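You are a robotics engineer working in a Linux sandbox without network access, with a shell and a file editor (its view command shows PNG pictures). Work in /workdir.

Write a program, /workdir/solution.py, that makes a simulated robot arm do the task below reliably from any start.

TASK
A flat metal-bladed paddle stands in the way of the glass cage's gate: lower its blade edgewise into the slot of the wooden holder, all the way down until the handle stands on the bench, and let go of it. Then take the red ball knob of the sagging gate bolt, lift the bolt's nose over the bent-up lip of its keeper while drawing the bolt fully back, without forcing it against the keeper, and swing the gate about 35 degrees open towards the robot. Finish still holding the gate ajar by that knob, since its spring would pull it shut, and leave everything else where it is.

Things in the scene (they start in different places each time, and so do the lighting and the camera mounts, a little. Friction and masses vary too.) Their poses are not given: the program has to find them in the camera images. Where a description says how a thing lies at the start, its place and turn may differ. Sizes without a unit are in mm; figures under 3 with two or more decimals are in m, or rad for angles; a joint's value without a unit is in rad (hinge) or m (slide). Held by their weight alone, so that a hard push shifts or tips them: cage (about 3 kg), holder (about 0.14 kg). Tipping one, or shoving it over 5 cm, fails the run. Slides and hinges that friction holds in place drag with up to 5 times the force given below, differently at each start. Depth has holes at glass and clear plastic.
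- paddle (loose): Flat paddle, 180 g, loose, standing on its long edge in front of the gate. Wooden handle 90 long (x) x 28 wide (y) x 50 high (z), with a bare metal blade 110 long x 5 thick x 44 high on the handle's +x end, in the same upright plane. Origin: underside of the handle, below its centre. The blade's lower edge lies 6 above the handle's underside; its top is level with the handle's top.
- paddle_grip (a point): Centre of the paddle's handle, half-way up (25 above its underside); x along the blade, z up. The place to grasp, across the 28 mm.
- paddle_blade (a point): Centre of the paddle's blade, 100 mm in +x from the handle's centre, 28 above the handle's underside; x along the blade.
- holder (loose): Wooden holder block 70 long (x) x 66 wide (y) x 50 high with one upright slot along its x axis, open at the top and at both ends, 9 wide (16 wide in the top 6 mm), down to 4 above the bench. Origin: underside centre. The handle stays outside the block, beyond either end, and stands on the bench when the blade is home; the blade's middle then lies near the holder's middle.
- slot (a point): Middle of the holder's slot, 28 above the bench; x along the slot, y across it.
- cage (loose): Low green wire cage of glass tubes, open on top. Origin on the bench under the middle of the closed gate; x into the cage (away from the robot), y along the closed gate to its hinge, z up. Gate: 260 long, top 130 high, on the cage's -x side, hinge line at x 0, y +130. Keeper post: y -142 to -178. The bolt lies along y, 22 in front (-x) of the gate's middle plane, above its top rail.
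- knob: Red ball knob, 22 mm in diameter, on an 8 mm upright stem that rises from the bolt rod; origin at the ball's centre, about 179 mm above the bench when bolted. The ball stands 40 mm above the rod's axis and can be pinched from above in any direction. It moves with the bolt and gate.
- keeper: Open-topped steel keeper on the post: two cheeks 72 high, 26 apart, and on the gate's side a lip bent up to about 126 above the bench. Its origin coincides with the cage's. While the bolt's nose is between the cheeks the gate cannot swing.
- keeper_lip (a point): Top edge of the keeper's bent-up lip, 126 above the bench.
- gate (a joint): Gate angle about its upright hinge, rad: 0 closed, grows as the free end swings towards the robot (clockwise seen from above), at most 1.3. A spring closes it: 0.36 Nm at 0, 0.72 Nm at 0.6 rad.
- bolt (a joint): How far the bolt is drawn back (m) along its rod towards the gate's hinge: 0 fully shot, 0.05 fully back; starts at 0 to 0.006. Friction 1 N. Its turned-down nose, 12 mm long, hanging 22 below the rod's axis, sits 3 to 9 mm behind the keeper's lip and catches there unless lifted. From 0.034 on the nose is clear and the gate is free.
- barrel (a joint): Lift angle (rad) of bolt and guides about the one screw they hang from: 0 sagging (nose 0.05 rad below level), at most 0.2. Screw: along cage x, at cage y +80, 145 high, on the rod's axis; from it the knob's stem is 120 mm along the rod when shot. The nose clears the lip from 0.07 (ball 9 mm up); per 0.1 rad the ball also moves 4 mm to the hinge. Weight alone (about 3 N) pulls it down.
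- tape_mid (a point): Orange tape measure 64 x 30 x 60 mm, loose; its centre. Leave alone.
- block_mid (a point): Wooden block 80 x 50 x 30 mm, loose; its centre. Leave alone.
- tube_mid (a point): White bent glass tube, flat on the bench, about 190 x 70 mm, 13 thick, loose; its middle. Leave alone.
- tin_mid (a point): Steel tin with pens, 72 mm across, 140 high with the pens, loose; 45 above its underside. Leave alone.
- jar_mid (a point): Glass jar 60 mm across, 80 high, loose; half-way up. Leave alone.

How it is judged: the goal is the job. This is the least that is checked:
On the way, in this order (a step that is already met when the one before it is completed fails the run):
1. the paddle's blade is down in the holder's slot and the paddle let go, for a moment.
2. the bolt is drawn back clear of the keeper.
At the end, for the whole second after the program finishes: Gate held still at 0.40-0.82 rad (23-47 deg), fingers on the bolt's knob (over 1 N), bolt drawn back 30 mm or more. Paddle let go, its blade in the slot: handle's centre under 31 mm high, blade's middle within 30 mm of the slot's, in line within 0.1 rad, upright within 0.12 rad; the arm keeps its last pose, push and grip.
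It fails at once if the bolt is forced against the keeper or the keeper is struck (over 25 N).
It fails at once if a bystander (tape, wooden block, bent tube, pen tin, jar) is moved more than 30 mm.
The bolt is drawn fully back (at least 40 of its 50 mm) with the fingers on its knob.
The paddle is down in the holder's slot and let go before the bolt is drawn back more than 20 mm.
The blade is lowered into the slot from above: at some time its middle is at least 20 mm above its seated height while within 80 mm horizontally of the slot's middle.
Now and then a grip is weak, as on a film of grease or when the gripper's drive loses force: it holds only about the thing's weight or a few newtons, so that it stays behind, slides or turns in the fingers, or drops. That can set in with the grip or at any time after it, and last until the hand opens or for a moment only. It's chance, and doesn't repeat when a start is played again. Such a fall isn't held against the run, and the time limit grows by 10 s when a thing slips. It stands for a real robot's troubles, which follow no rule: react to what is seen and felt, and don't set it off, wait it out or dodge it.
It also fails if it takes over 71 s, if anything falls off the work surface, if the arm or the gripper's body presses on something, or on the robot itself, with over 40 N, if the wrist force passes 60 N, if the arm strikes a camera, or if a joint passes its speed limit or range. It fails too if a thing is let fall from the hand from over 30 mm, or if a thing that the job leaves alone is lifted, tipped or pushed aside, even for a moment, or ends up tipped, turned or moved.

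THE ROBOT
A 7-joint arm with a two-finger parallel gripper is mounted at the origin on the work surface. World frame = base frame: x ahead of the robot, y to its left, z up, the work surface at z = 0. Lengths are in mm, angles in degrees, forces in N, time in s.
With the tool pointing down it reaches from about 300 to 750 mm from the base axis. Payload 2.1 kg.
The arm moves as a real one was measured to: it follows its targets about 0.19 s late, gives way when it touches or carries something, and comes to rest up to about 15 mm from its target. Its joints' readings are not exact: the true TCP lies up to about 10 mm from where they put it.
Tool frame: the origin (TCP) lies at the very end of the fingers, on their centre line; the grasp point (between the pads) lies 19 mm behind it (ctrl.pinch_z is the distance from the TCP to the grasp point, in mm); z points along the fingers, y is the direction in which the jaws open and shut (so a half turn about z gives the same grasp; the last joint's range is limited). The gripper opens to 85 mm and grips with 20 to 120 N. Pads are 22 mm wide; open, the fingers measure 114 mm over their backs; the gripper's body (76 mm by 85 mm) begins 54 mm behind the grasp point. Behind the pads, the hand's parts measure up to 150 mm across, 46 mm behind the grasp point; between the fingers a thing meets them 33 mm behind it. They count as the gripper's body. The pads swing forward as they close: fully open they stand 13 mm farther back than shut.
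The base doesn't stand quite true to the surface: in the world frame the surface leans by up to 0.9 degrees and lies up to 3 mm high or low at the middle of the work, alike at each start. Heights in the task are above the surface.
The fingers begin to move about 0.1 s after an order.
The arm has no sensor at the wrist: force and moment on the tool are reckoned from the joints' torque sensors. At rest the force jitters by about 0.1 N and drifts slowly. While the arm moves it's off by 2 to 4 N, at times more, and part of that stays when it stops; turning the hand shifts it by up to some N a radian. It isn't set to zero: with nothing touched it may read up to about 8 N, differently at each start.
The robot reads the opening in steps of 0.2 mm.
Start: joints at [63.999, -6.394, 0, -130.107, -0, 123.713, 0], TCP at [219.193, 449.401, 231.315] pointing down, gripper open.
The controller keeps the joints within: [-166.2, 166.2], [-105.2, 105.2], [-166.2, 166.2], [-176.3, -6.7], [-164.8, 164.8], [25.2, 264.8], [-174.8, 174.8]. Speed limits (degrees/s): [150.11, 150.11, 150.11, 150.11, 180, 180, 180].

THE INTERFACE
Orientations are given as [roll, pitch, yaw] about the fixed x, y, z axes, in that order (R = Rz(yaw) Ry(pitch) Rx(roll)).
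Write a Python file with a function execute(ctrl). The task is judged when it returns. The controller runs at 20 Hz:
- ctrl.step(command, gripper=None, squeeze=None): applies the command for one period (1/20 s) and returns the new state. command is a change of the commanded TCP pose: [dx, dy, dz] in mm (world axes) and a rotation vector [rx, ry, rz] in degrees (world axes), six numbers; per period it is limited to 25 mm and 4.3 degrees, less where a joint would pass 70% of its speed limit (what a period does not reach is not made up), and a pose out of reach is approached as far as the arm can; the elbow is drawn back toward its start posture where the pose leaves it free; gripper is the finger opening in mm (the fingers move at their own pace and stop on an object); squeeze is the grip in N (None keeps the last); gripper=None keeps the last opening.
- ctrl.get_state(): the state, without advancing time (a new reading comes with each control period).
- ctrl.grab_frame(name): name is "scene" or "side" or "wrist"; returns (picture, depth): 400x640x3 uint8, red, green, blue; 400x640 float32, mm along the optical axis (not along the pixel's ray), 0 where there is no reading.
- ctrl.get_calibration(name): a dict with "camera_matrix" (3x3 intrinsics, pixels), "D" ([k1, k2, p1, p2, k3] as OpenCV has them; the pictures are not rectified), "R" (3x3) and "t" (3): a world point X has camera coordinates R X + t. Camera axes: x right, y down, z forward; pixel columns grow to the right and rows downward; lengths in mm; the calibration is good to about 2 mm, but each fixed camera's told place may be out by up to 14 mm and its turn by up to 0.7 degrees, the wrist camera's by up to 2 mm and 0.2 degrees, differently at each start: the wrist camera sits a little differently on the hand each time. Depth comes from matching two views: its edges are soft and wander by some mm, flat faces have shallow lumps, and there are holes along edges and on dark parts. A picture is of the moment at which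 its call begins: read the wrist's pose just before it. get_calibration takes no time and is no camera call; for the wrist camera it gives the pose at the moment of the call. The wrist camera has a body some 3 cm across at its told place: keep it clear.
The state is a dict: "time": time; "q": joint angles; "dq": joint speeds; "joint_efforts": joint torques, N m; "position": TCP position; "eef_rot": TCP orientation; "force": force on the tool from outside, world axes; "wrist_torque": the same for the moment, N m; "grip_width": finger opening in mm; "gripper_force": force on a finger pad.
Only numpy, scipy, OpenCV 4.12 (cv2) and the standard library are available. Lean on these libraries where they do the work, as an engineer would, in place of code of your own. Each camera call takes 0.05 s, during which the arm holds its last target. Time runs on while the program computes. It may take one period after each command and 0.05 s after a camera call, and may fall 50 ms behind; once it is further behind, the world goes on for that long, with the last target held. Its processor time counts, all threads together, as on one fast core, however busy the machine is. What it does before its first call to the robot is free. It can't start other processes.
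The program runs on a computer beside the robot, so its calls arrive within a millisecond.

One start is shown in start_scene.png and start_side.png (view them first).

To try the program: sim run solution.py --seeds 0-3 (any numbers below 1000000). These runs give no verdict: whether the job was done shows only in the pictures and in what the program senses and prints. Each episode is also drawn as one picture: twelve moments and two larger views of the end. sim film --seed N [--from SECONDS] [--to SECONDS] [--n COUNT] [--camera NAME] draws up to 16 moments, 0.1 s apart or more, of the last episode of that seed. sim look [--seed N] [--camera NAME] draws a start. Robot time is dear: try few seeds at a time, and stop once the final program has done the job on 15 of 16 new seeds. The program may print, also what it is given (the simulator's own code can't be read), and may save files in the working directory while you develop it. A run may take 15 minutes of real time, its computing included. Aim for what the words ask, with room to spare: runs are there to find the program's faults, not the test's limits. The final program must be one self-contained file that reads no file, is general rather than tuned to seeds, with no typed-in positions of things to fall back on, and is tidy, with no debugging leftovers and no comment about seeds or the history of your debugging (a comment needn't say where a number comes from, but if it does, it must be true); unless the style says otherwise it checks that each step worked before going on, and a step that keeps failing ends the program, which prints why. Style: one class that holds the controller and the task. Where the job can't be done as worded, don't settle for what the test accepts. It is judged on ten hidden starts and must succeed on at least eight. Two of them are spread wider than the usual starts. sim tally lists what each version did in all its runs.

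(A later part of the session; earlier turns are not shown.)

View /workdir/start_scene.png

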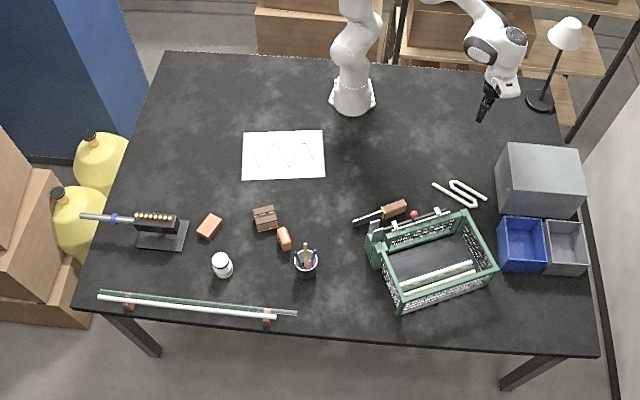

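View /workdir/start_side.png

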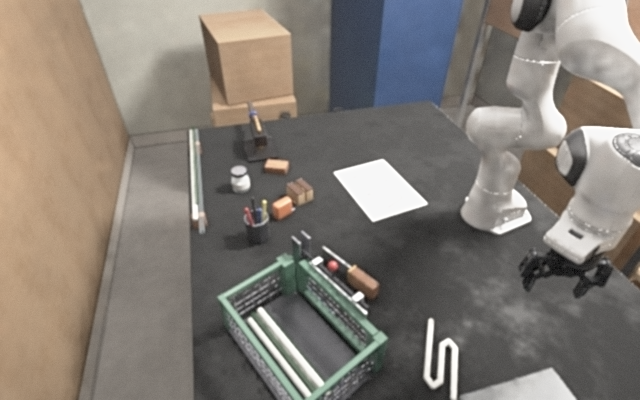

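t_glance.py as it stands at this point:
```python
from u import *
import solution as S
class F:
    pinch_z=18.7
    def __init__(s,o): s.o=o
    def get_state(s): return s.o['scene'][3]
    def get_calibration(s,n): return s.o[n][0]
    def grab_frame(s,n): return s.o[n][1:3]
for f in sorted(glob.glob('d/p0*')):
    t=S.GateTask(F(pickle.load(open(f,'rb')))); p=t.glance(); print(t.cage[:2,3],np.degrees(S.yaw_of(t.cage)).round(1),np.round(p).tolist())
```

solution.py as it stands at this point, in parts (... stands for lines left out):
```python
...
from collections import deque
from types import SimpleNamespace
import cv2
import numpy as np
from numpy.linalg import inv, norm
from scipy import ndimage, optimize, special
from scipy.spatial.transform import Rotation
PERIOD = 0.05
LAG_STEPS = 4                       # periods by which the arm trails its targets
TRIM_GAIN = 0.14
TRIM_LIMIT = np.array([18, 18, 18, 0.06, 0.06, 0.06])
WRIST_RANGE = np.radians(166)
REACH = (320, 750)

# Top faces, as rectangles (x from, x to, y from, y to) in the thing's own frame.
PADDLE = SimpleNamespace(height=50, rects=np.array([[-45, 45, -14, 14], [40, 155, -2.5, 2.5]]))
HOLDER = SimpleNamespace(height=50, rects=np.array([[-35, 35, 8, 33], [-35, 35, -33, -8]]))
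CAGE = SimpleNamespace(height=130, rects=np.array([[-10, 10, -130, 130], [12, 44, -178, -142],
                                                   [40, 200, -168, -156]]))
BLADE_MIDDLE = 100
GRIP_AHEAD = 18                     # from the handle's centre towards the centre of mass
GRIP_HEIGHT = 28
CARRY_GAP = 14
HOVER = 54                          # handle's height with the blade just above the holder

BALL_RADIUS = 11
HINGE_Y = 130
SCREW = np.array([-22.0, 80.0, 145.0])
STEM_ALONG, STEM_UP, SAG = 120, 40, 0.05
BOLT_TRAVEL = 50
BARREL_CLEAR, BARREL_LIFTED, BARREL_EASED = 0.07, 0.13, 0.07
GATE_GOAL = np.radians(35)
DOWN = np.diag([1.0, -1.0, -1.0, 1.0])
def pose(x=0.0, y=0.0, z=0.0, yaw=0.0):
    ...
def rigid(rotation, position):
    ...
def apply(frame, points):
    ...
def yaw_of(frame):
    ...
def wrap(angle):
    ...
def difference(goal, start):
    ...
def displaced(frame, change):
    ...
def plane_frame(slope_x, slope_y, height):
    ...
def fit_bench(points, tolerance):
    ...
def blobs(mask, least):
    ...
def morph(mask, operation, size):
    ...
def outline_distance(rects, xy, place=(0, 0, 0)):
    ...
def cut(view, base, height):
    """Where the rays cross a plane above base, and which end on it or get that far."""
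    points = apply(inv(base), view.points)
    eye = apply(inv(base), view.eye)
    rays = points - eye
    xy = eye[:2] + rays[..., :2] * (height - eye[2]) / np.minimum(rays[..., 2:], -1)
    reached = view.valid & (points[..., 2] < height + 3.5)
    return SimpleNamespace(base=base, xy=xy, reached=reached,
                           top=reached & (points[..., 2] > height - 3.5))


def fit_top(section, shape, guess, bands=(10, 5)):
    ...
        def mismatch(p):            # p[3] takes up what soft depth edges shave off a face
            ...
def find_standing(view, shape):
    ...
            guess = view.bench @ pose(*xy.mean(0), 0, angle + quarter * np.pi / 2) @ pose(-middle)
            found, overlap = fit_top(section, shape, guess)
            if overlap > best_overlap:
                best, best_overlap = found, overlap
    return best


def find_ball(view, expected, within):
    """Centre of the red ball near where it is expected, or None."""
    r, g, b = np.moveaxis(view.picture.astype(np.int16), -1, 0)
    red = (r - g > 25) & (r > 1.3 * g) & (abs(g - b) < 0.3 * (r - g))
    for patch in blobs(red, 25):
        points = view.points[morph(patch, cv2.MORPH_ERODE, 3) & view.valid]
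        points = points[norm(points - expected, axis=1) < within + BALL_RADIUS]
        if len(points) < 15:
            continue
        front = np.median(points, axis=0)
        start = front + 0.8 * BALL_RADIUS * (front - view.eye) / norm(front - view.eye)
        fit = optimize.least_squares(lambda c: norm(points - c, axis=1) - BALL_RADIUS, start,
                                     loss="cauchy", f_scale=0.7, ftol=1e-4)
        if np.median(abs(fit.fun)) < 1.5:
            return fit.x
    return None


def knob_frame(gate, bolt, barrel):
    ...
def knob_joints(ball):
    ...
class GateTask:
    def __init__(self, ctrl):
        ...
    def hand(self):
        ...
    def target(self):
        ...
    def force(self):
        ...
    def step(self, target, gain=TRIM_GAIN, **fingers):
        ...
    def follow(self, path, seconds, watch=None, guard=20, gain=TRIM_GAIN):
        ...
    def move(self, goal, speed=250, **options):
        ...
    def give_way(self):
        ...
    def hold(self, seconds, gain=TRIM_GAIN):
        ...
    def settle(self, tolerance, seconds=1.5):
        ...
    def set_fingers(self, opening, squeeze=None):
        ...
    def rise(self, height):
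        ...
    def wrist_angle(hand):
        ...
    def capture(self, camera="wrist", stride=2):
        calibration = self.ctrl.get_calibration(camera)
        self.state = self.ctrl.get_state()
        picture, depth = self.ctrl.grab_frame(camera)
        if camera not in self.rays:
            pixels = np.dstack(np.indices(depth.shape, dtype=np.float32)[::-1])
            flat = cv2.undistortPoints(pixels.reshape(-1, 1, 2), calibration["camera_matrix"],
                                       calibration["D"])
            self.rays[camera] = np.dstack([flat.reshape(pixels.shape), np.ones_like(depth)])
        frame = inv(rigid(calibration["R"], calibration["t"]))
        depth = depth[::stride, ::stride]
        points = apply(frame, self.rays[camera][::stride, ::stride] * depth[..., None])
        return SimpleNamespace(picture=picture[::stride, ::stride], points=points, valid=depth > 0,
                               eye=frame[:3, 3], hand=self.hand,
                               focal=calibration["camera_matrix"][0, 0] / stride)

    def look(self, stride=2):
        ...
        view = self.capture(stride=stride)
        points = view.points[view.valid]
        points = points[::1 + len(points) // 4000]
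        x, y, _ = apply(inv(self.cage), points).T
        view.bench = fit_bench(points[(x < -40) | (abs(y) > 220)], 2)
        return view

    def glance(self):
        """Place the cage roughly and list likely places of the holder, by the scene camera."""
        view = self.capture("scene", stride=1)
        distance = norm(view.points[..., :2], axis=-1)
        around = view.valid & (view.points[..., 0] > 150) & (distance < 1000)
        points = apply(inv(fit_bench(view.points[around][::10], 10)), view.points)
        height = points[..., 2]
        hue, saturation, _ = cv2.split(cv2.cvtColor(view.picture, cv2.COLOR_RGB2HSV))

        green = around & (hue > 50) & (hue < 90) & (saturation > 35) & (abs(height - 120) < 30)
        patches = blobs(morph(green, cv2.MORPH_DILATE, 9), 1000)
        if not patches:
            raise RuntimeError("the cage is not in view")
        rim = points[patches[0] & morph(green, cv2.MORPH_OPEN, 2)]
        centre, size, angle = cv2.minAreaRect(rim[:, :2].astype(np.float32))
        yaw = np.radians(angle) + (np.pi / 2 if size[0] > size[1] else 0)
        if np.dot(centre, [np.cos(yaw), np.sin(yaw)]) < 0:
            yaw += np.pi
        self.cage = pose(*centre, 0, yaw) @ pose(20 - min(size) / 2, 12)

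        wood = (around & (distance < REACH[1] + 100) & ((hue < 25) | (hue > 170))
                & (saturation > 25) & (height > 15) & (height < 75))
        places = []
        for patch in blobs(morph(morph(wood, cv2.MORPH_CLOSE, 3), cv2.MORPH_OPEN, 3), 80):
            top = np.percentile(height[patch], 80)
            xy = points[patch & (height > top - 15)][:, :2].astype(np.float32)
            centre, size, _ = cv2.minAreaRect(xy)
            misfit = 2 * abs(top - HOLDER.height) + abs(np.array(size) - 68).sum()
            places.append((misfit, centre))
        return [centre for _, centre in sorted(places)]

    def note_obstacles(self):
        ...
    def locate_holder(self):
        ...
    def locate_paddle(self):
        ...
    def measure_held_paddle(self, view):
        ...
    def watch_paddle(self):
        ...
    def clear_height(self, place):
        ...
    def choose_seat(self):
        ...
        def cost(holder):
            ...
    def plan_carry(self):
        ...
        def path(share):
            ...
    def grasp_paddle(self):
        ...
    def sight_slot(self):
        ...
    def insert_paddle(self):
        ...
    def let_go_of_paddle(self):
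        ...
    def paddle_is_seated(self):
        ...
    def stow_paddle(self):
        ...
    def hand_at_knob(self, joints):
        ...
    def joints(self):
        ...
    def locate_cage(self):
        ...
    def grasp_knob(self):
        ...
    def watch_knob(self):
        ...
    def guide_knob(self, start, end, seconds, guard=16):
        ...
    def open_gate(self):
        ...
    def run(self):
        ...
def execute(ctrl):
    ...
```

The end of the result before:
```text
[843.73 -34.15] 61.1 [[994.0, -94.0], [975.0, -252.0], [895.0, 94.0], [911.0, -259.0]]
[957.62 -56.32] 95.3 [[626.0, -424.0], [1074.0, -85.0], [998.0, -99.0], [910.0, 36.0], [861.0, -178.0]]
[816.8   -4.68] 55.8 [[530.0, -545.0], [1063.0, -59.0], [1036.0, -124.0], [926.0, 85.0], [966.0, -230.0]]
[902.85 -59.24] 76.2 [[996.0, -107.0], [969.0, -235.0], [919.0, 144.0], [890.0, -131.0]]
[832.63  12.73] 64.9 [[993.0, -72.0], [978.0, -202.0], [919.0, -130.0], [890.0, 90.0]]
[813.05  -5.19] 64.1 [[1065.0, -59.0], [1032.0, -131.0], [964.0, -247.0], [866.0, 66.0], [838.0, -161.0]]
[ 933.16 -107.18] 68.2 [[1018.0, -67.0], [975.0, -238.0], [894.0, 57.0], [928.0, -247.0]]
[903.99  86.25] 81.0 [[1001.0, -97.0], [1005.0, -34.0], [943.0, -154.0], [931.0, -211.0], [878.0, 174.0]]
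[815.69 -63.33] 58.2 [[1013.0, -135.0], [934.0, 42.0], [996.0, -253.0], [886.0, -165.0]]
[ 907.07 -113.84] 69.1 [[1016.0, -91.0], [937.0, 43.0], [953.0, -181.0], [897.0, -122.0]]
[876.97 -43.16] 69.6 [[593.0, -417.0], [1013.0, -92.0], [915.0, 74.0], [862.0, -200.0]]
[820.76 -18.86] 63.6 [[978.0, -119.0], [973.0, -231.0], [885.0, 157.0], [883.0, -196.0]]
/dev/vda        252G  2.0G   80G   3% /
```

```bash
cd /workdir; cat > t2.py <<'E'
exec(open('t_glance.py').read().split('for f in')[0])
f=sorted(glob.glob('d/p0*'))[0]; o=pickle.load(open(f,'rb'))
t=S.GateTask(F(o)); v=t.capture('scene',1); P=cloud(o['scene'][0],o['scene'][2])
print(abs(P-v.points).max(), v.eye)
ar=v.valid&(v.points[...,0]>150)&(np.linalg.norm(v.points[...,:2],axis=-1)<1000)
print(S.fit_bench(v.points[ar][::10],10)); print(S.plane_frame(0.01,0.02,3))
print(t.glance(), t.cage)
E
python3 t2.py; python3 t_glance.py; grep -n "def glance" -A32 solution.py
```

```text
1.3642420526593924e-12 [1342.8   -19.46 1467.26]
[[  1.    -0.    -0.02   0.  ]
 [ -0.     1.    -0.01   0.  ]
 [  0.02   0.01   1.   -16.19]
 [  0.     0.     0.     1.  ]]
[[ 1.   -0.   -0.01  0.  ]
 [-0.    1.   -0.02  0.  ]
 [ 0.01  0.02  1.    3.  ]
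 [ 0.    0.    0.    1.  ]]
[(994.4359130859375, -94.15141296386719), (974.718994140625, -252.18609619140625), (894.6378173828125, 93.68867492675781), (910.6956787109375, -259.19573974609375)] [[  0.48  -0.88   0.   843.73]
 [  0.88   0.48   0.   -34.15]
 [  0.     0.     1.     0.  ]
 [  0.     0.     0.     1.  ]]
[843.73 -34.15] 61.1 [[994.0, -94.0], [975.0, -252.0], [895.0, 94.0], [911.0, -259.0]]
[957.62 -56.32] 95.3 [[626.0, -424.0], [1074.0, -85.0], [998.0, -99.0], [910.0, 36.0], [861.0, -178.0]]
[816.8   -4.68] 55.8 [[530.0, -545.0], [1063.0, -59.0], [1036.0, -124.0], [926.0, 85.0], [966.0, -230.0]]
[902.85 -59.24] 76.2 [[996.0, -107.0], [969.0, -235.0], [919.0, 144.0], [890.0, -131.0]]
[832.63  12.73] 64.9 [[993.0, -72.0], [978.0, -202.0], [919.0, -130.0], [890.0, 90.0]]
[813.05  -5.19] 64.1 [[1065.0, -59.0], [1032.0, -131.0], [964.0, -247.0], [866.0, 66.0], [838.0, -161.0]]
[ 933.16 -107.18] 68.2 [[1018.0, -67.0], [975.0, -238.0], [894.0, 57.0], [928.0, -247.0]]
[903.99  86.25] 81.0 [[1001.0, -97.0], [1005.0, -34.0], [943.0, -154.0], [931.0, -211.0], [878.0, 174.0]]
[815.69 -63.33] 58.2 [[1013.0, -135.0], [934.0, 42.0], [996.0, -253.0], [886.0, -165.0]]
[ 907.07 -113.84] 69.1 [[1016.0, -91.0], [937.0, 43.0], [953.0, -181.0], [897.0, -122.0]]
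[876.97 -43.16] 69.6 [[593.0, -417.0], [1013.0, -92.0], [915.0, 74.0], [862.0, -200.0]]
[820.76 -18.86] 63.6 [[978.0, -119.0], [973.0, -231.0], [885.0, 157.0], [883.0, -196.0]]
342:    def glance(self):
343-        """Place the cage roughly and list likely places of the holder, by the scene camera."""
344-        view = self.capture("scene", stride=1)
345-        distance = norm(view.points[..., :2], axis=-1)
346-        around = view.valid & (view.points[..., 0] > 150) & (distance < 1000)
347-        points = apply(inv(fit_bench(view.points[around][::10], 10)), view.points)
348-        height = points[..., 2]
349-        hue, saturation, _ = cv2.split(cv2.cvtColor(view.picture, cv2.COLOR_RGB2HSV))
350-
351-        green = around & (hue > 50) & (hue < 90) & (saturation > 35) & (abs(height - 120) < 30)
352-        patches = blobs(morph(green, cv2.MORPH_DILATE, 9), 1000)
353-        if not patches:
354-            raise RuntimeError("the cage is not in view")
355-        rim = points[patches[0] & morph(green, cv2.MORPH_OPEN, 2)]
356-        centre, size, angle = cv2.minAreaRect(rim[:, :2].astype(np.float32))
357-        yaw = np.radians(angle) + (np.pi / 2 if size[0] > size[1] else 0)
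358-        if np.dot(centre, [np.cos(yaw), np.sin(yaw)]) < 0:
359-            yaw += np.pi
360-        self.cage = pose(*centre, 0, yaw) @ pose(20 - min(size) / 2, 12)
361-
362-        wood = (around & (distance < REACH[1] + 100) & ((hue < 25) | (hue > 170))
363-                & (saturation > 25) & (height > 15) & (height < 75))
364-        places = []
365-        for patch in blobs(morph(morph(wood, cv2.MORPH_CLOSE, 3), cv2.MORPH_OPEN, 3), 80):
366-            top = np.percentile(height[patch], 80)
367-            xy = points[patch & (height > top - 15)][:, :2].astype(np.float32)
368-            centre, size, _ = cv2.minAreaRect(xy)
369-            misfit = 2 * abs(top - HOLDER.height) + abs(np.array(size) - 68).sum()
370-            places.append((misfit, centre))
371-        return [centre for _, centre in sorted(places)]
372-
373-    def note_obstacles(self):
374-        """Add what stands on the bench below the hand to the list of obstacles."""
```

```bash
cd /workdir; cat >> t2.py <<'E'
B=S.fit_bench(v.points[ar][::10],10); pts=S.apply(np.linalg.inv(B),v.points); h=pts[...,2]
print(abs(pts-v.points)[ar].max(0))
hue,sat,_=cv2.split(cv2.cvtColor(v.picture,cv2.COLOR_RGB2HSV))
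green=ar&(hue>50)&(hue<90)&(sat>35)&(abs(h-120)<30)
wood=ar&((hue<25)|(hue>170))&(sat>25)&(h>15)&(h<75)
im=v.picture[...,::-1].copy(); im[green]=(0,255,0); im[wood]=(0,0,255)
print(pts[green].min(0),pts[green].max(0),cv2.minAreaRect(pts[green][:,:2].astype(np.float32)))
for p in S.blobs(wood,80): print(pts[p].mean(0),cv2.minAreaRect(pts[p][:,:2].astype(np.float32)))
cv2.imwrite('m.png',cv2.resize(im,None,fx=2,fy=2))
E
python3 t2.py | tail -8
```

View /workdir/m.png

```text
 [  0.     0.     1.     0.  ]
 [  0.     0.     0.     1.  ]]
[12.35  5.56 20.58]
[553.66  78.52  90.5 ] [810.17 409.   148.82] ((685.0801391601562, 242.78814697265625), (257.247314453125, 325.24981689453125), 1.7285428047180176)
[ 480.84 -452.82   36.88] ((467.6966857910156, -460.8294677734375), (87.69598388671875, 85.57276916503906), 5.599329471588135)
[469.66 231.79  36.48] ((472.2382507324219, 236.169189453125), (107.4521255493164, 86.43533325195312), 78.44552612304688)
[ 601.07 -443.13   24.83] ((594.196533203125, -446.15643310546875), (60.357208251953125, 76.77765655517578), 81.16553497314453)
[ 661.06 -195.59   41.15] ((648.84912109375, -200.283203125), (80.02201080322266, 57.037872314453125), 64.46350860595703)
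```

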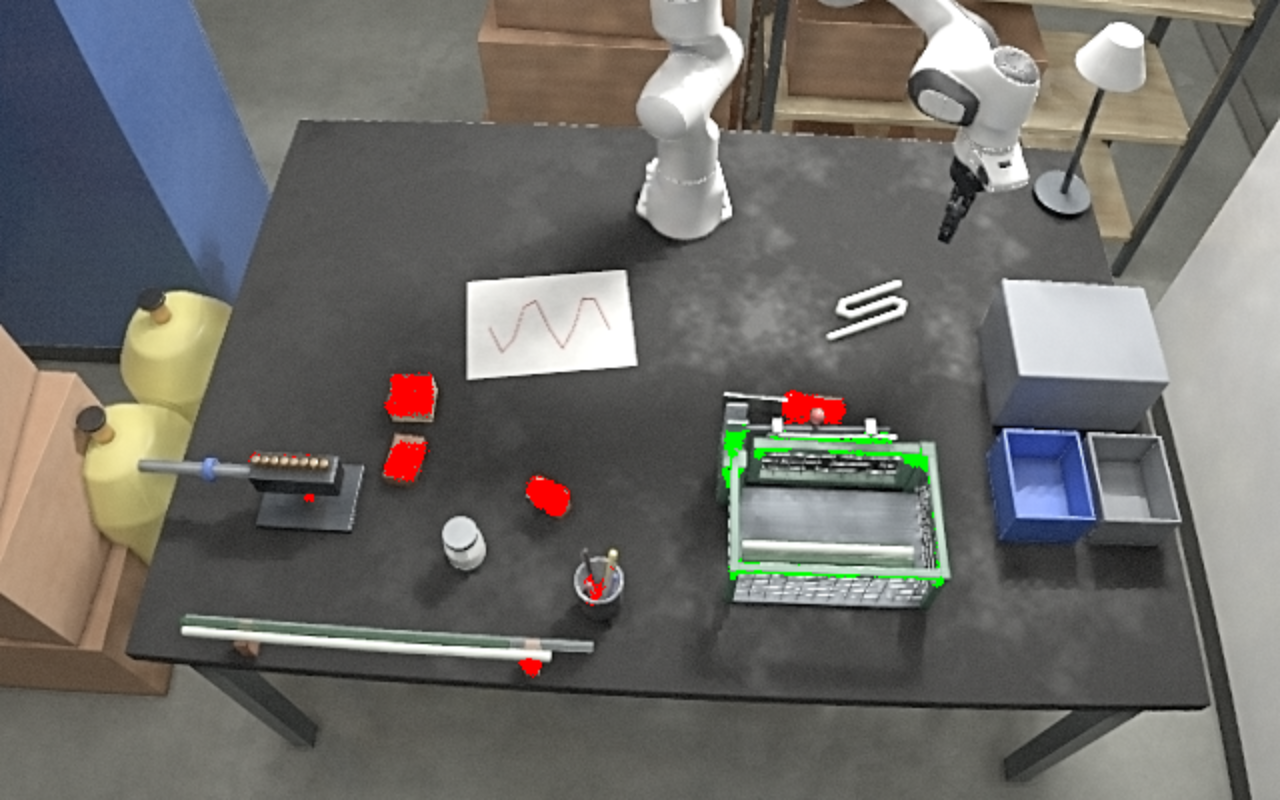

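```bash
cd /workdir; python3 - <<'E'
s=open('solution.py').read()
s=s.replace("(abs(height - 120) < 30)","(abs(height - 100) < 70)")
s=s.replace("points[patches[0] & morph(green, cv2.MORPH_OPEN, 2)]","points[patches[0] & green]")
s=s.replace("""            top = np.percentile(height[patch], 80)
""","""            patch &= wood
            top = np.percentile(height[patch], 80)
""")
open('solution.py','w').write(s)
open('sol_dbg.py','w').write(s.replace("            places.append(","            print('    ',np.round([*centre,*size,top,misfit,patch.sum(),np.median(saturation[patch])]))\n            places.append(").replace("        yaw = np.radians(angle) + (np.pi / 2 if","        print(size)\n        yaw = np.radians(angle) + (np.pi / 2 if"))
E
sed 's/import solution/import sol_dbg/' t_glance.py > t3.py; python3 t3.py
```

```text
(146.5079803466797, 326.84442138671875)
     [ 477. -455.   68.   72.   46.   11.  419.   62.]
     [480. 232.  99.  67.  48.  37. 342.  71.]
     [ 659. -201.   66.   40.   54.   38.  293.   98.]
     [ 596. -446.   60.   72.   30.   53.  288.   84.]
[535.88 238.6 ] 9.7 [[477.0, -455.0], [480.0, 232.0], [659.0, -201.0], [596.0, -446.0]]
(258.9479064941406, 355.4498596191406)
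     [ 408. -400.   83.   70.   46.   26.  430.   69.]
     [ 626. -424.   80.   67.   30.   53.  327.   82.]
     [ 659. -234.   67.   26.   56.   53.  215.   95.]
     [480.  75.  52.  69.  56.  29. 175.  78.]
     [ 795. -200.   43.   16.   69.  113.   64.   42.]
[555.3   66.83] 4.9 [[408.0, -400.0], [480.0, 75.0], [626.0, -424.0], [659.0, -234.0], [795.0, -200.0]]
(270.53778076171875, 371.67645263671875)
     [ 570. -402.   69.   72.   43.   19.  442.   70.]
     [501. 130. 103.  73.  45.  50. 344.  77.]
     [ 530. -549.   63.   94.   27.   78.  304.   88.]
     [ 708. -209.   39.   61.   56.   49.  300.   99.]
     [ 788. -116.   74.   28.   65.   77.  149.   63.]
[568.56 198.37] 30.5 [[570.0, -402.0], [708.0, -209.0], [501.0, 130.0], [788.0, -116.0], [530.0, -549.0]]
(344.36932373046875, 242.30223083496094)
     [ 498. -298.   84.   76.   41.   41.  485.   59.]
     [ 615. -440.   89.   57.   36.   59.  351.   73.]
     [512. 215. 112.  53.  49.  61. 269.  70.]
     [ 678. -201.   29.   70.   55.   51.  265.   88.]
[595.6  175.19] -17.8 [[498.0, -298.0], [678.0, -201.0], [615.0, -440.0], [512.0, 215.0]]
(236.72763061523438, 379.1907653808594)
     [ 653. -425.   96.   58.   34.   70.  421.   64.]
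     [ 498. -240.   51.   75.   51.   26.  363.   44.]
     [468. 194.  53.  95.  47.  48. 329.  68.]
     [ 662. -178.   62.   35.   55.   48.  267.   81.]
[558.47 270.11] 18.8 [[498.0, -240.0], [662.0, -178.0], [468.0, 194.0], [653.0, -425.0]]
(248.04171752929688, 396.2894287109375)
     [ 594. -421.   65.   94.   28.   72.  390.   73.]
     [ 356. -269.   80.   73.   47.   21.  395.   71.]
     [415. 183.  96.  54.  46.  49. 308.  69.]
     [ 714. -219.   38.   61.   55.   47.  283.  101.]
     [ 804. -109.   57.   27.   61.   74.  115.   47.]
[512.13 271.31] 17.4 [[356.0, -269.0], [714.0, -219.0], [415.0, 183.0], [594.0, -421.0], [804.0, -109.0]]
(30.226593017578125, 319.43133544921875)
     [ 510. -452.   75.   68.   49.    9.  431.   57.]
     [ 616. -435.   97.   52.   30.   84.  316.   78.]
     [ 701. -158.   54.   31.   57.   66.  250.   81.]
     [441.  83.  41.  52.  58.  59.  98.  58.]
[747.55 108.04] 10.1 [[510.0, -452.0], [441.0, 83.0], [701.0, -158.0], [616.0, -435.0]]
(281.66741943359375, 368.2311706542969)
     [ 587. -262.   71.   69.   48.    8.  468.   75.]
     [ 589. -428.   89.   65.   30.   64.  364.   81.]
     [447. 301.  87.  84.  46.  43. 285.  77.]
     [ 704. -204.   65.   31.   55.   49.  254.  104.]
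     [713. -86.  53.  37.  68.  82. 113.  58.]
[521.73 301.75] 2.5 [[587.0, -262.0], [447.0, 301.0], [704.0, -204.0], [589.0, -428.0], [713.0, -86.0]]
(280.42669677734375, 377.3956604003906)
     [ 413. -325.   74.   69.   46.   16.  363.   49.]
     [ 607. -458.   73.   51.   33.   56.  258.   42.]
     [ 659. -265.   59.   26.   58.   68.  235.   68.]
     [514. 125.  55.  96.  47.  48. 241.  68.]
[555.4  188.34] 18.4 [[413.0, -325.0], [514.0, 125.0], [607.0, -458.0], [659.0, -265.0]]
(322.2043762207031, 265.3461608886719)
     [ 456. -215.   73.   78.   49.   18.  484.   51.]
     [ 682. -164.   40.   68.   58.   43.  319.   89.]
     [ 591. -386.   88.   50.   29.   80.  272.   78.]
     [540. 110.  52.  95.  47.  49. 244.  64.]
[641.5  138.53] -15.9 [[456.0, -215.0], [682.0, -164.0], [540.0, 110.0], [591.0, -386.0]]
(245.31455993652344, 333.0303039550781)
     [ 393. -372.   75.   76.   49.   17.  431.   74.]
     [ 593. -417.  108.   54.   29.   96.  382.   77.]
     [ 681. -172.   57.   65.   54.   23.  348.  101.]
     [514. 148.  49.  89.  48.  44. 264.  68.]
[612.1  166.24] 21.6 [[393.0, -372.0], [681.0, -172.0], [514.0, 148.0], [593.0, -417.0]]
(253.368896484375, 369.3317565917969)
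     [ 494. -419.   68.   77.   49.   12.  435.   59.]
     [452. 237. 111.  58.  45.  63. 345.  85.]
     [ 656. -266.   65.   42.   53.   36.  316.   78.]
     [ 648. -458.   86.   50.   32.   73.  294.   63.]
[566.52 251.37] 10.7 [[494.0, -419.0], [656.0, -266.0], [452.0, 237.0], [648.0, -458.0]]
```

```bash
cd /workdir; python3 - <<'E'
s=open('solution.py').read()
a=s.index("        green = around &"); b=s.index("        wood = (around")
s=s[:a]+"""        green = (hue > 50) & (hue < 90) & (saturation > 30)
        self.cage = match_rim(cut(view, bench, CAGE.height).xy[green])

"""+s[b:]
s=s.replace("""        points = apply(inv(fit_bench(view.points[around][::10], 10)), view.points)
""","""        bench = fit_bench(view.points[around][::10], 10)
        points = apply(inv(bench), view.points)
""")
s=s.replace("    rays = points - eye\n","    rays = view.rays @ base[:3, :3]\n").replace("np.minimum(rays[..., 2:], -1)","np.minimum(rays[..., 2:], -0.01)")
s=s.replace("""        points = apply(frame, self.rays[camera][::stride, ::stride] * depth[..., None])
        return SimpleNamespace(picture=picture[::stride, ::stride], points=points, valid=depth > 0,
                               eye=frame[:3, 3], hand=self.hand,
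""","""        eye, rays = frame[:3, 3], self.rays[camera][::stride, ::stride] @ frame[:3, :3].T
        return SimpleNamespace(picture=picture[::stride, ::stride], eye=eye, rays=rays,
                               points=eye + rays * depth[..., None], valid=depth > 0, hand=self.hand,
""")
s=s.replace("[40, 200, -168, -156]]))","[40, 210, -168, -156], [10, 210, 137, 149],\n                                                   [198, 210, -168, 149]]))")
s=s.replace('''def find_ball(''','''def match_rim(xy, cell=5):
    """Rough pose of the cage, its gate facing the robot, from green points at its rim's height."""
    xs, ys = np.arange(0, 1200, cell), np.arange(-800, 800, cell)
    image = (np.histogram2d(*xy.T, (xs, ys))[0] > 0).astype(np.float32)
    span = np.arange(-280, 281, cell)
    grid = np.dstack(np.meshgrid(span, span, indexing="ij")).reshape(-1, 2)
    rim = outline_distance(CAGE.rects, grid).reshape(len(span), -1)
    template = ((rim < 3) - 0.4 * (abs(rim - 13) < 7)).astype(np.float32)
    matches = []
    for degrees in range(-60, 61, 3):
        turned = ndimage.rotate(template, degrees, reshape=False, order=1)
        _, score, _, (column, row) = cv2.minMaxLoc(cv2.matchTemplate(image, turned, cv2.TM_CCORR))
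        matches.append((score / (rim < 3).sum(), xs[row] - span[0], ys[column] - span[0], degrees))
    score, x, y, degrees = max(matches)
    if score < 0.25:
        raise RuntimeError("the cage is not in view")
    return pose(x + cell / 2, y + cell / 2, 0, np.radians(degrees))


def find_ball(''')
open('solution.py','w').write(s)
open('sol_dbg.py','w').write(s.replace("    if score < 0.25","    print(score)\n    if score < 0.25"))
E
cat > t2.py <<'E'
exec(open('t3.py').read().split('for f in')[0])
import time
ims=[]
for f in sorted(glob.glob('d/p0*')):
    o=pickle.load(open(f,'rb'));t=S.GateTask(F(o)); t0=time.process_time(); t.glance(); print(time.process_time()-t0,t.cage[:2,3],np.degrees(S.yaw_of(t.cage))); v=t.capture('scene',1)
    ar=v.valid&(v.points[...,0]>150)&(np.linalg.norm(v.points[...,:2],axis=-1)<1000);B=S.fit_bench(v.points[ar][::10],10)
    x,y=np.mgrid[-80:300,-220:200]
    I=cv2.remap(v.picture[...,::-1],proj(o['scene'][0],S.apply(B@t.cage,np.dstack([x,y,x*0+130]))).astype(np.float32),None,cv2.INTER_CUBIC)
    for x0,x1,y0,y1 in S.CAGE.rects: cv2.rectangle(I,(y0+220,x0+80),(y1+220,x1+80),(0,0,255))
    ims.append(I)
cv2.imwrite('m.png',tile(ims,4))
E
OPENBLAS_NUM_THREADS=1 python3 t2.py
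```

View /workdir/m.png

```text
0.4629352626515858
0.13701099500000002 [582.5 242.5] 0.0
0.8370807704640858
0.12398837399999996 [582.5  72.5] 3.0000000000000004
0.795756933107898
0.11088009899999995 [612.5 207.5] 29.999999999999996
0.5715645557612329
0.10852123400000002 [607.5 172.5] -18.0
0.6692491218225279
0.11120057699999997 [572.5 262.5] 18.0
0.5437715444991837
0.10843675200000003 [542.5 252.5] 21.0
0.2562717418765547
0.10893877600000001 [537.5  77.5] 6.000000000000001
0.7866472082944652
0.1060786119999999 [572.5 287.5] 3.0000000000000004
0.7484373785370025
0.11074446399999993 [607.5 187.5] 18.0
0.4946905866784243
0.10950790600000015 [657.5 132.5] -6.000000000000001
0.5352852664776703
0.10795449400000012 [622.5 177.5] 21.0
0.6557963357042911
0.1075162209999998 [587.5 242.5] 6.000000000000001
```

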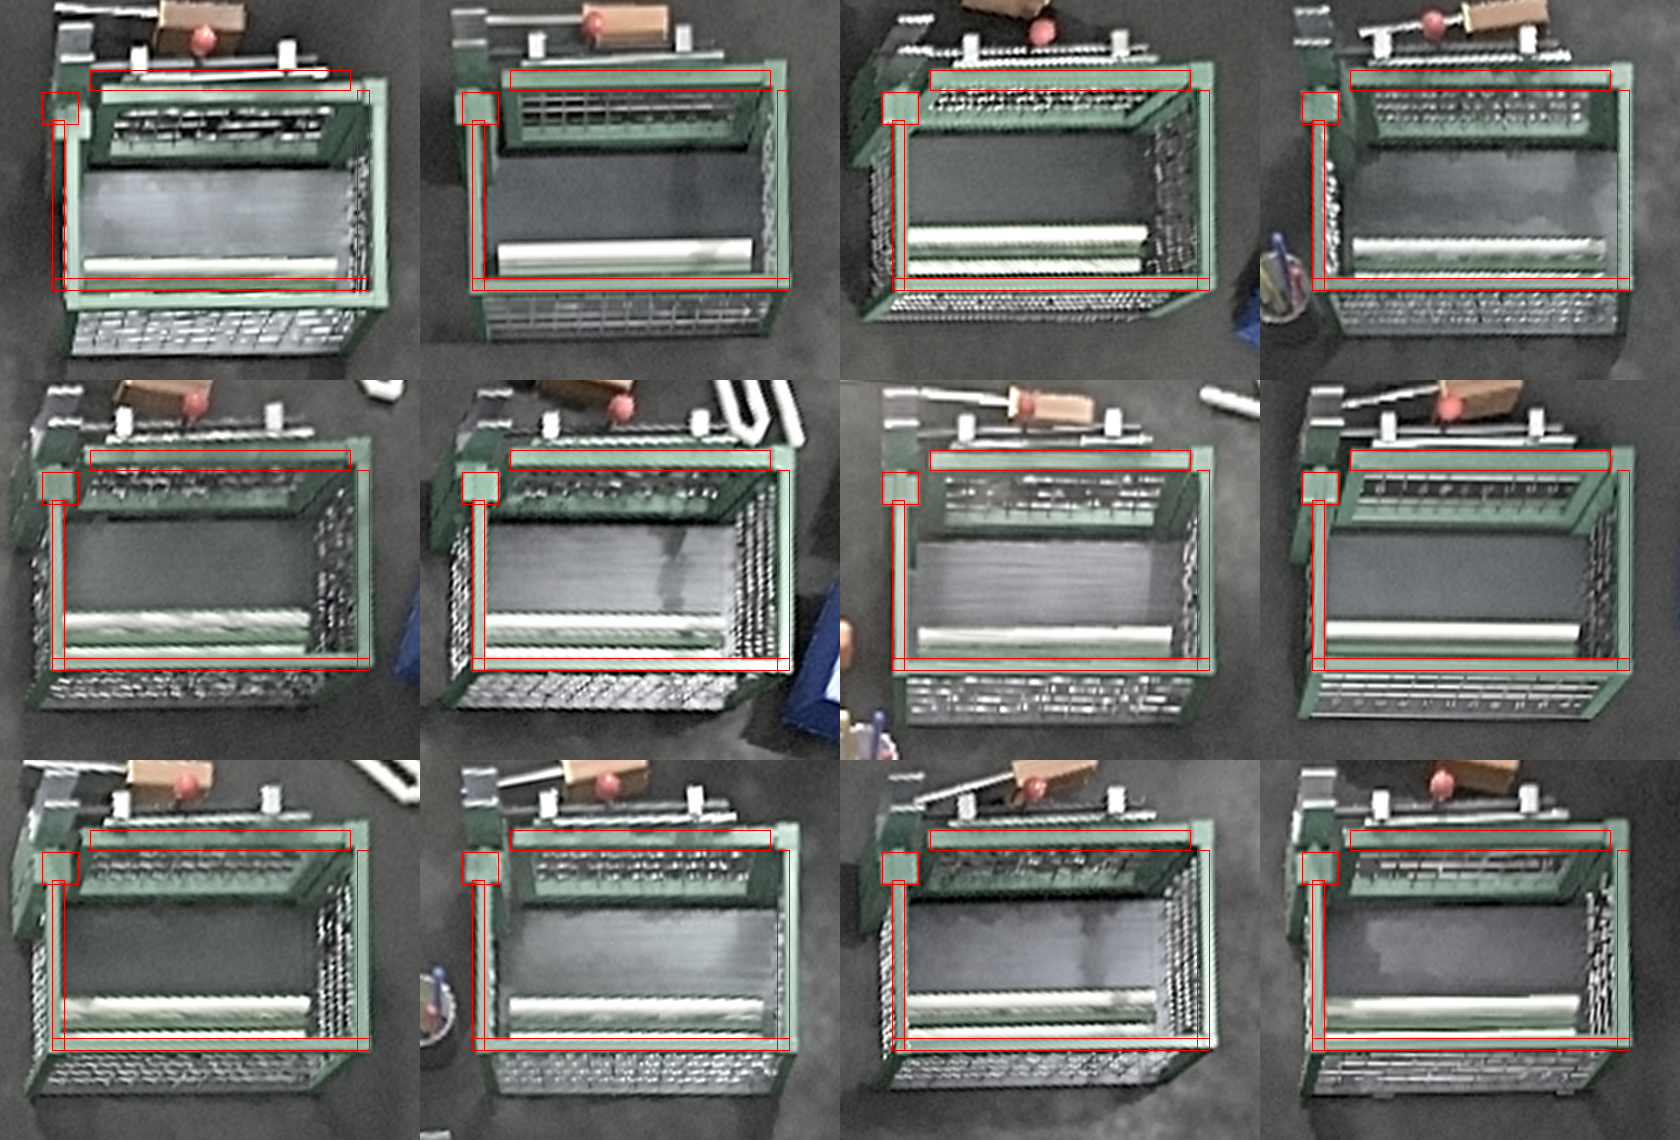

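```bash
cd /workdir; python3 - <<'E'
s=open('solution.py').read()
s=s.replace("        hue, saturation, _ = cv2.split(cv2.cvtColor(view.picture, cv2.COLOR_RGB2HSV))\n","""        tint = np.median(view.picture[around & (abs(height) < 10)], axis=0)
        r, g, b = np.moveaxis(view.picture * (tint.mean() / tint), -1, 0)
""")
s=s.replace("green = (hue > 50) & (hue < 90) & (saturation > 30)","green = (g - r > 10) & (g - b > 4)")
s=s.replace("""((hue < 25) | (hue > 170))
                & (saturation > 25) &""","""(r - g > 5) & (r - b > 10)
                &""")
open('solution.py','w').write(s)
open('sol_dbg.py','w').write(s.replace("    if score < 0.25","    print(round(score,2),end=' ')\n    if score < 0.25"))
E
python3 t3.py
cat > go.sh <<'E'
cat solution.py dev_tail.py $2 > dev.py; sim run dev.py --seeds $1
E
sh go.sh 1; cat $(ls -t d/r*.txt | head -1)
```

```text
0.84 [597.5 257.5] 0.0 [[477.0, -455.0], [480.0, 235.0], [659.0, -201.0], [596.0, -446.0]]
0.85 [577.5  62.5] 6.0 [[408.0, -400.0], [480.0, 72.0], [626.0, -424.0], [659.0, -234.0]]
0.84 [607.5 207.5] 30.0 [[570.0, -402.0], [499.0, 125.0], [708.0, -209.0], [786.0, -121.0], [530.0, -549.0]]
0.8 [602.5 177.5] -18.0 [[514.0, 226.0], [498.0, -297.0], [678.0, -201.0], [615.0, -440.0]]
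0.81 [567.5 257.5] 18.0 [[490.0, -242.0], [467.0, 195.0], [662.0, -178.0], [655.0, -427.0]]
0.78 [542.5 252.5] 21.0 [[358.0, -266.0], [416.0, 186.0], [714.0, -219.0], [594.0, -421.0], [791.0, -123.0]]
0.83 [537.5  82.5] 6.0 [[510.0, -452.0], [441.0, 83.0], [701.0, -158.0], [616.0, -435.0]]
0.83 [572.5 287.5] 3.0 [[587.0, -262.0], [704.0, -204.0], [589.0, -428.0], [451.0, 301.0], [706.0, -78.0]]
0.8 [607.5 182.5] 18.0 [[413.0, -326.0], [513.0, 127.0], [659.0, -265.0], [598.0, -463.0]]
0.79 [657.5 137.5] -6.0 [[456.0, -215.0], [682.0, -164.0], [539.0, 110.0], [591.0, -386.0]]
0.79 [622.5 172.5] 24.0 [[392.0, -371.0], [681.0, -172.0], [513.0, 148.0], [594.0, -415.0]]
0.79 [582.5 232.5] 9.0 [[489.0, -417.0], [656.0, -266.0], [446.0, 238.0], [648.0, -458.0]]
seed 1: stopped at 25.98 s: the program stopped with an error, or used up its computing time (25.98 s, 0.18 s of it while the program computed)
  peaks (forces smoothed over 0.04 s; joint_speed as a share of its limit): {'wrist_N': 6.62, 'joint_speed': 0.34}
  printed:
    Traceback (most recent call last):
      File "/workdir/dev.py", line 703, in execute
        open(name+'.txt','w').write('\n'.join(ev)+'\n'); _pk.dump((rec.log,rec.frames),open(name+'.pkl','wb'))
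                                                         ~~~~~~~~^^^^^^^^^^^^^^^^^^^^^^^^^^^^^^^^^^^^^^^^^^^^^
    OSError: [Errno 27] File too large
    Stopped: the handle did not come down on the bench
    /workdir/d/r18175839 end 25.9833 
seed 1 drawn, picture: /workdir/pics/film_15_1.png
1 run
0.16 glance ((476.51, -455.13), (480.00, 235.35), (658.61, -200.57), (596.37, -446.49))
5.46 fit_top ([ 470.16 -469.64    6.45   -1.32   -0.53    5.14], 0.53)
5.46 fit_top ([ 469.57 -470.16    6.45   -0.57    1.3    93.4 ], 0.81)
5.46 fit_top ([ 470.16 -469.64    6.45    1.32    0.53 -174.86], 0.53)
5.46 fit_top ([ 469.57 -470.16    6.45    0.57   -1.3   -86.6 ], 0.81)
5.46 find_standing [ 469.57 -470.16    6.45   -0.57    1.3    93.4 ]
5.46 locate_holder 
8.46 fit_top ([471.89 228.43   4.92  -1.91   0.26  87.77], 0.73)
8.46 fit_top ([489.86 214.46   5.59   0.11   1.92 173.27], 0.21)
8.46 fit_top ([471.98 228.6    4.92   1.91  -0.26 -92.33], 0.80)
8.46 fit_top ([453.58 214.9    4.39  -0.28  -1.91  -1.74], 0.22)
8.46 find_standing [471.98 228.6    4.92   1.91  -0.26 -92.33]
8.46 locate_paddle 
8.53 plan_carry (, 655.81)
10.18 fit_top ([468.31 230.44   3.97   1.79  -0.   -92.11], 0.89)
13.28 set_fingers 27.22
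13.33 measure_held_paddle [ 18.39   0.    10.54 180.    -0.44 180.  ]
13.33 grasp_paddle 
13.63 measure_held_paddle [ 18.33  -0.    10.62 180.    -0.38 180.  ]
13.93 measure_held_paddle [ 18.42   0.    10.6  180.    -0.49 180.  ]
14.23 measure_held_paddle [ 18.4    0.    10.52 180.    -0.46 180.  ]
14.53 measure_held_paddle [ 19.16   0.    13.96 180.    -1.33 180.  ]
14.83 measure_held_paddle [ 19.15   0.    13.91 180.    -1.32 180.  ]
15.13 measure_held_paddle [ 19.09   0.    13.93 180.    -1.25 180.  ]
15.43 measure_held_paddle [ 19.18   0.    13.99 180.    -1.36 180.  ]
15.73 measure_held_paddle [ 19.15   0.    13.89 180.    -1.32 180.  ]
16.03 measure_held_paddle [ 19.21   0.    13.84 180.    -1.39 180.  ]
16.33 measure_held_paddle [ 19.08   0.    13.9  180.    -1.24 180.  ]
16.63 measure_held_paddle [ 19.21   0.    13.82 180.    -1.38 180.  ]
16.93 measure_held_paddle [ 19.13  -0.    13.92 180.    -1.29 180.  ]
17.23 measure_held_paddle [ 19.19  -0.    13.8  180.    -1.36 180.  ]
17.53 measure_held_paddle [ 19.18   0.    13.89 180.    -1.35 180.  ]
17.83 measure_held_paddle [ 19.21   0.    13.93 180.    -1.39 180.  ]
18.13 measure_held_paddle [ 19.13  -0.    14.01 180.    -1.3  180.  ]
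18.43 measure_held_paddle [ 19.17   0.    13.92 180.    -1.34 180.  ]
18.78 measure_held_paddle [ 19.12   0.    13.99 180.    -1.28 180.  ]
18.83 measure_held_paddle [ 19.16  -0.    13.94 180.    -1.33 180.  ]
18.83 fit_top ([ 463.99 -369.     58.27    0.39   -0.11  -86.53], 0.78)
18.83 fit_top ([ 472.5  -463.31    6.69    0.86   -1.12  -87.29], 0.82)
18.83 sight_slot [ 18.83   0.    14.38 180.     1.33 180.  ]
20.73 measure_held_paddle [ 19.12   0.    13.97 180.    -1.28 180.  ]
20.73 fit_top ([ 466.94 -361.09   59.95    0.93   -1.33  -87.31], 0.79)
20.73 fit_top ([ 472.89 -462.87    6.83    0.88   -1.1   -87.33], 0.81)
20.73 sight_slot [ 18.8    0.    14.4  180.     1.28 180.  ]
22.93 measure_held_paddle [ 19.13   0.    13.87 180.    -1.3  180.  ]
23.23 measure_held_paddle [ 19.15   0.    13.9  180.    -1.32 180.  ]
23.53 measure_held_paddle [ 18.99  -0.    14.02 180.    -1.14 180.  ]
23.83 measure_held_paddle [ 19.23  -0.    13.84 180.    -1.41 180.  ]
24.13 measure_held_paddle [ 19.34   0.    13.81 180.    -1.53 180.  ]
24.43 measure_held_paddle [ 19.09   0.    13.96 180.    -1.25 180.  ]
24.73 measure_held_paddle [ 19.1    0.    13.94 180.    -1.26 180.  ]
```

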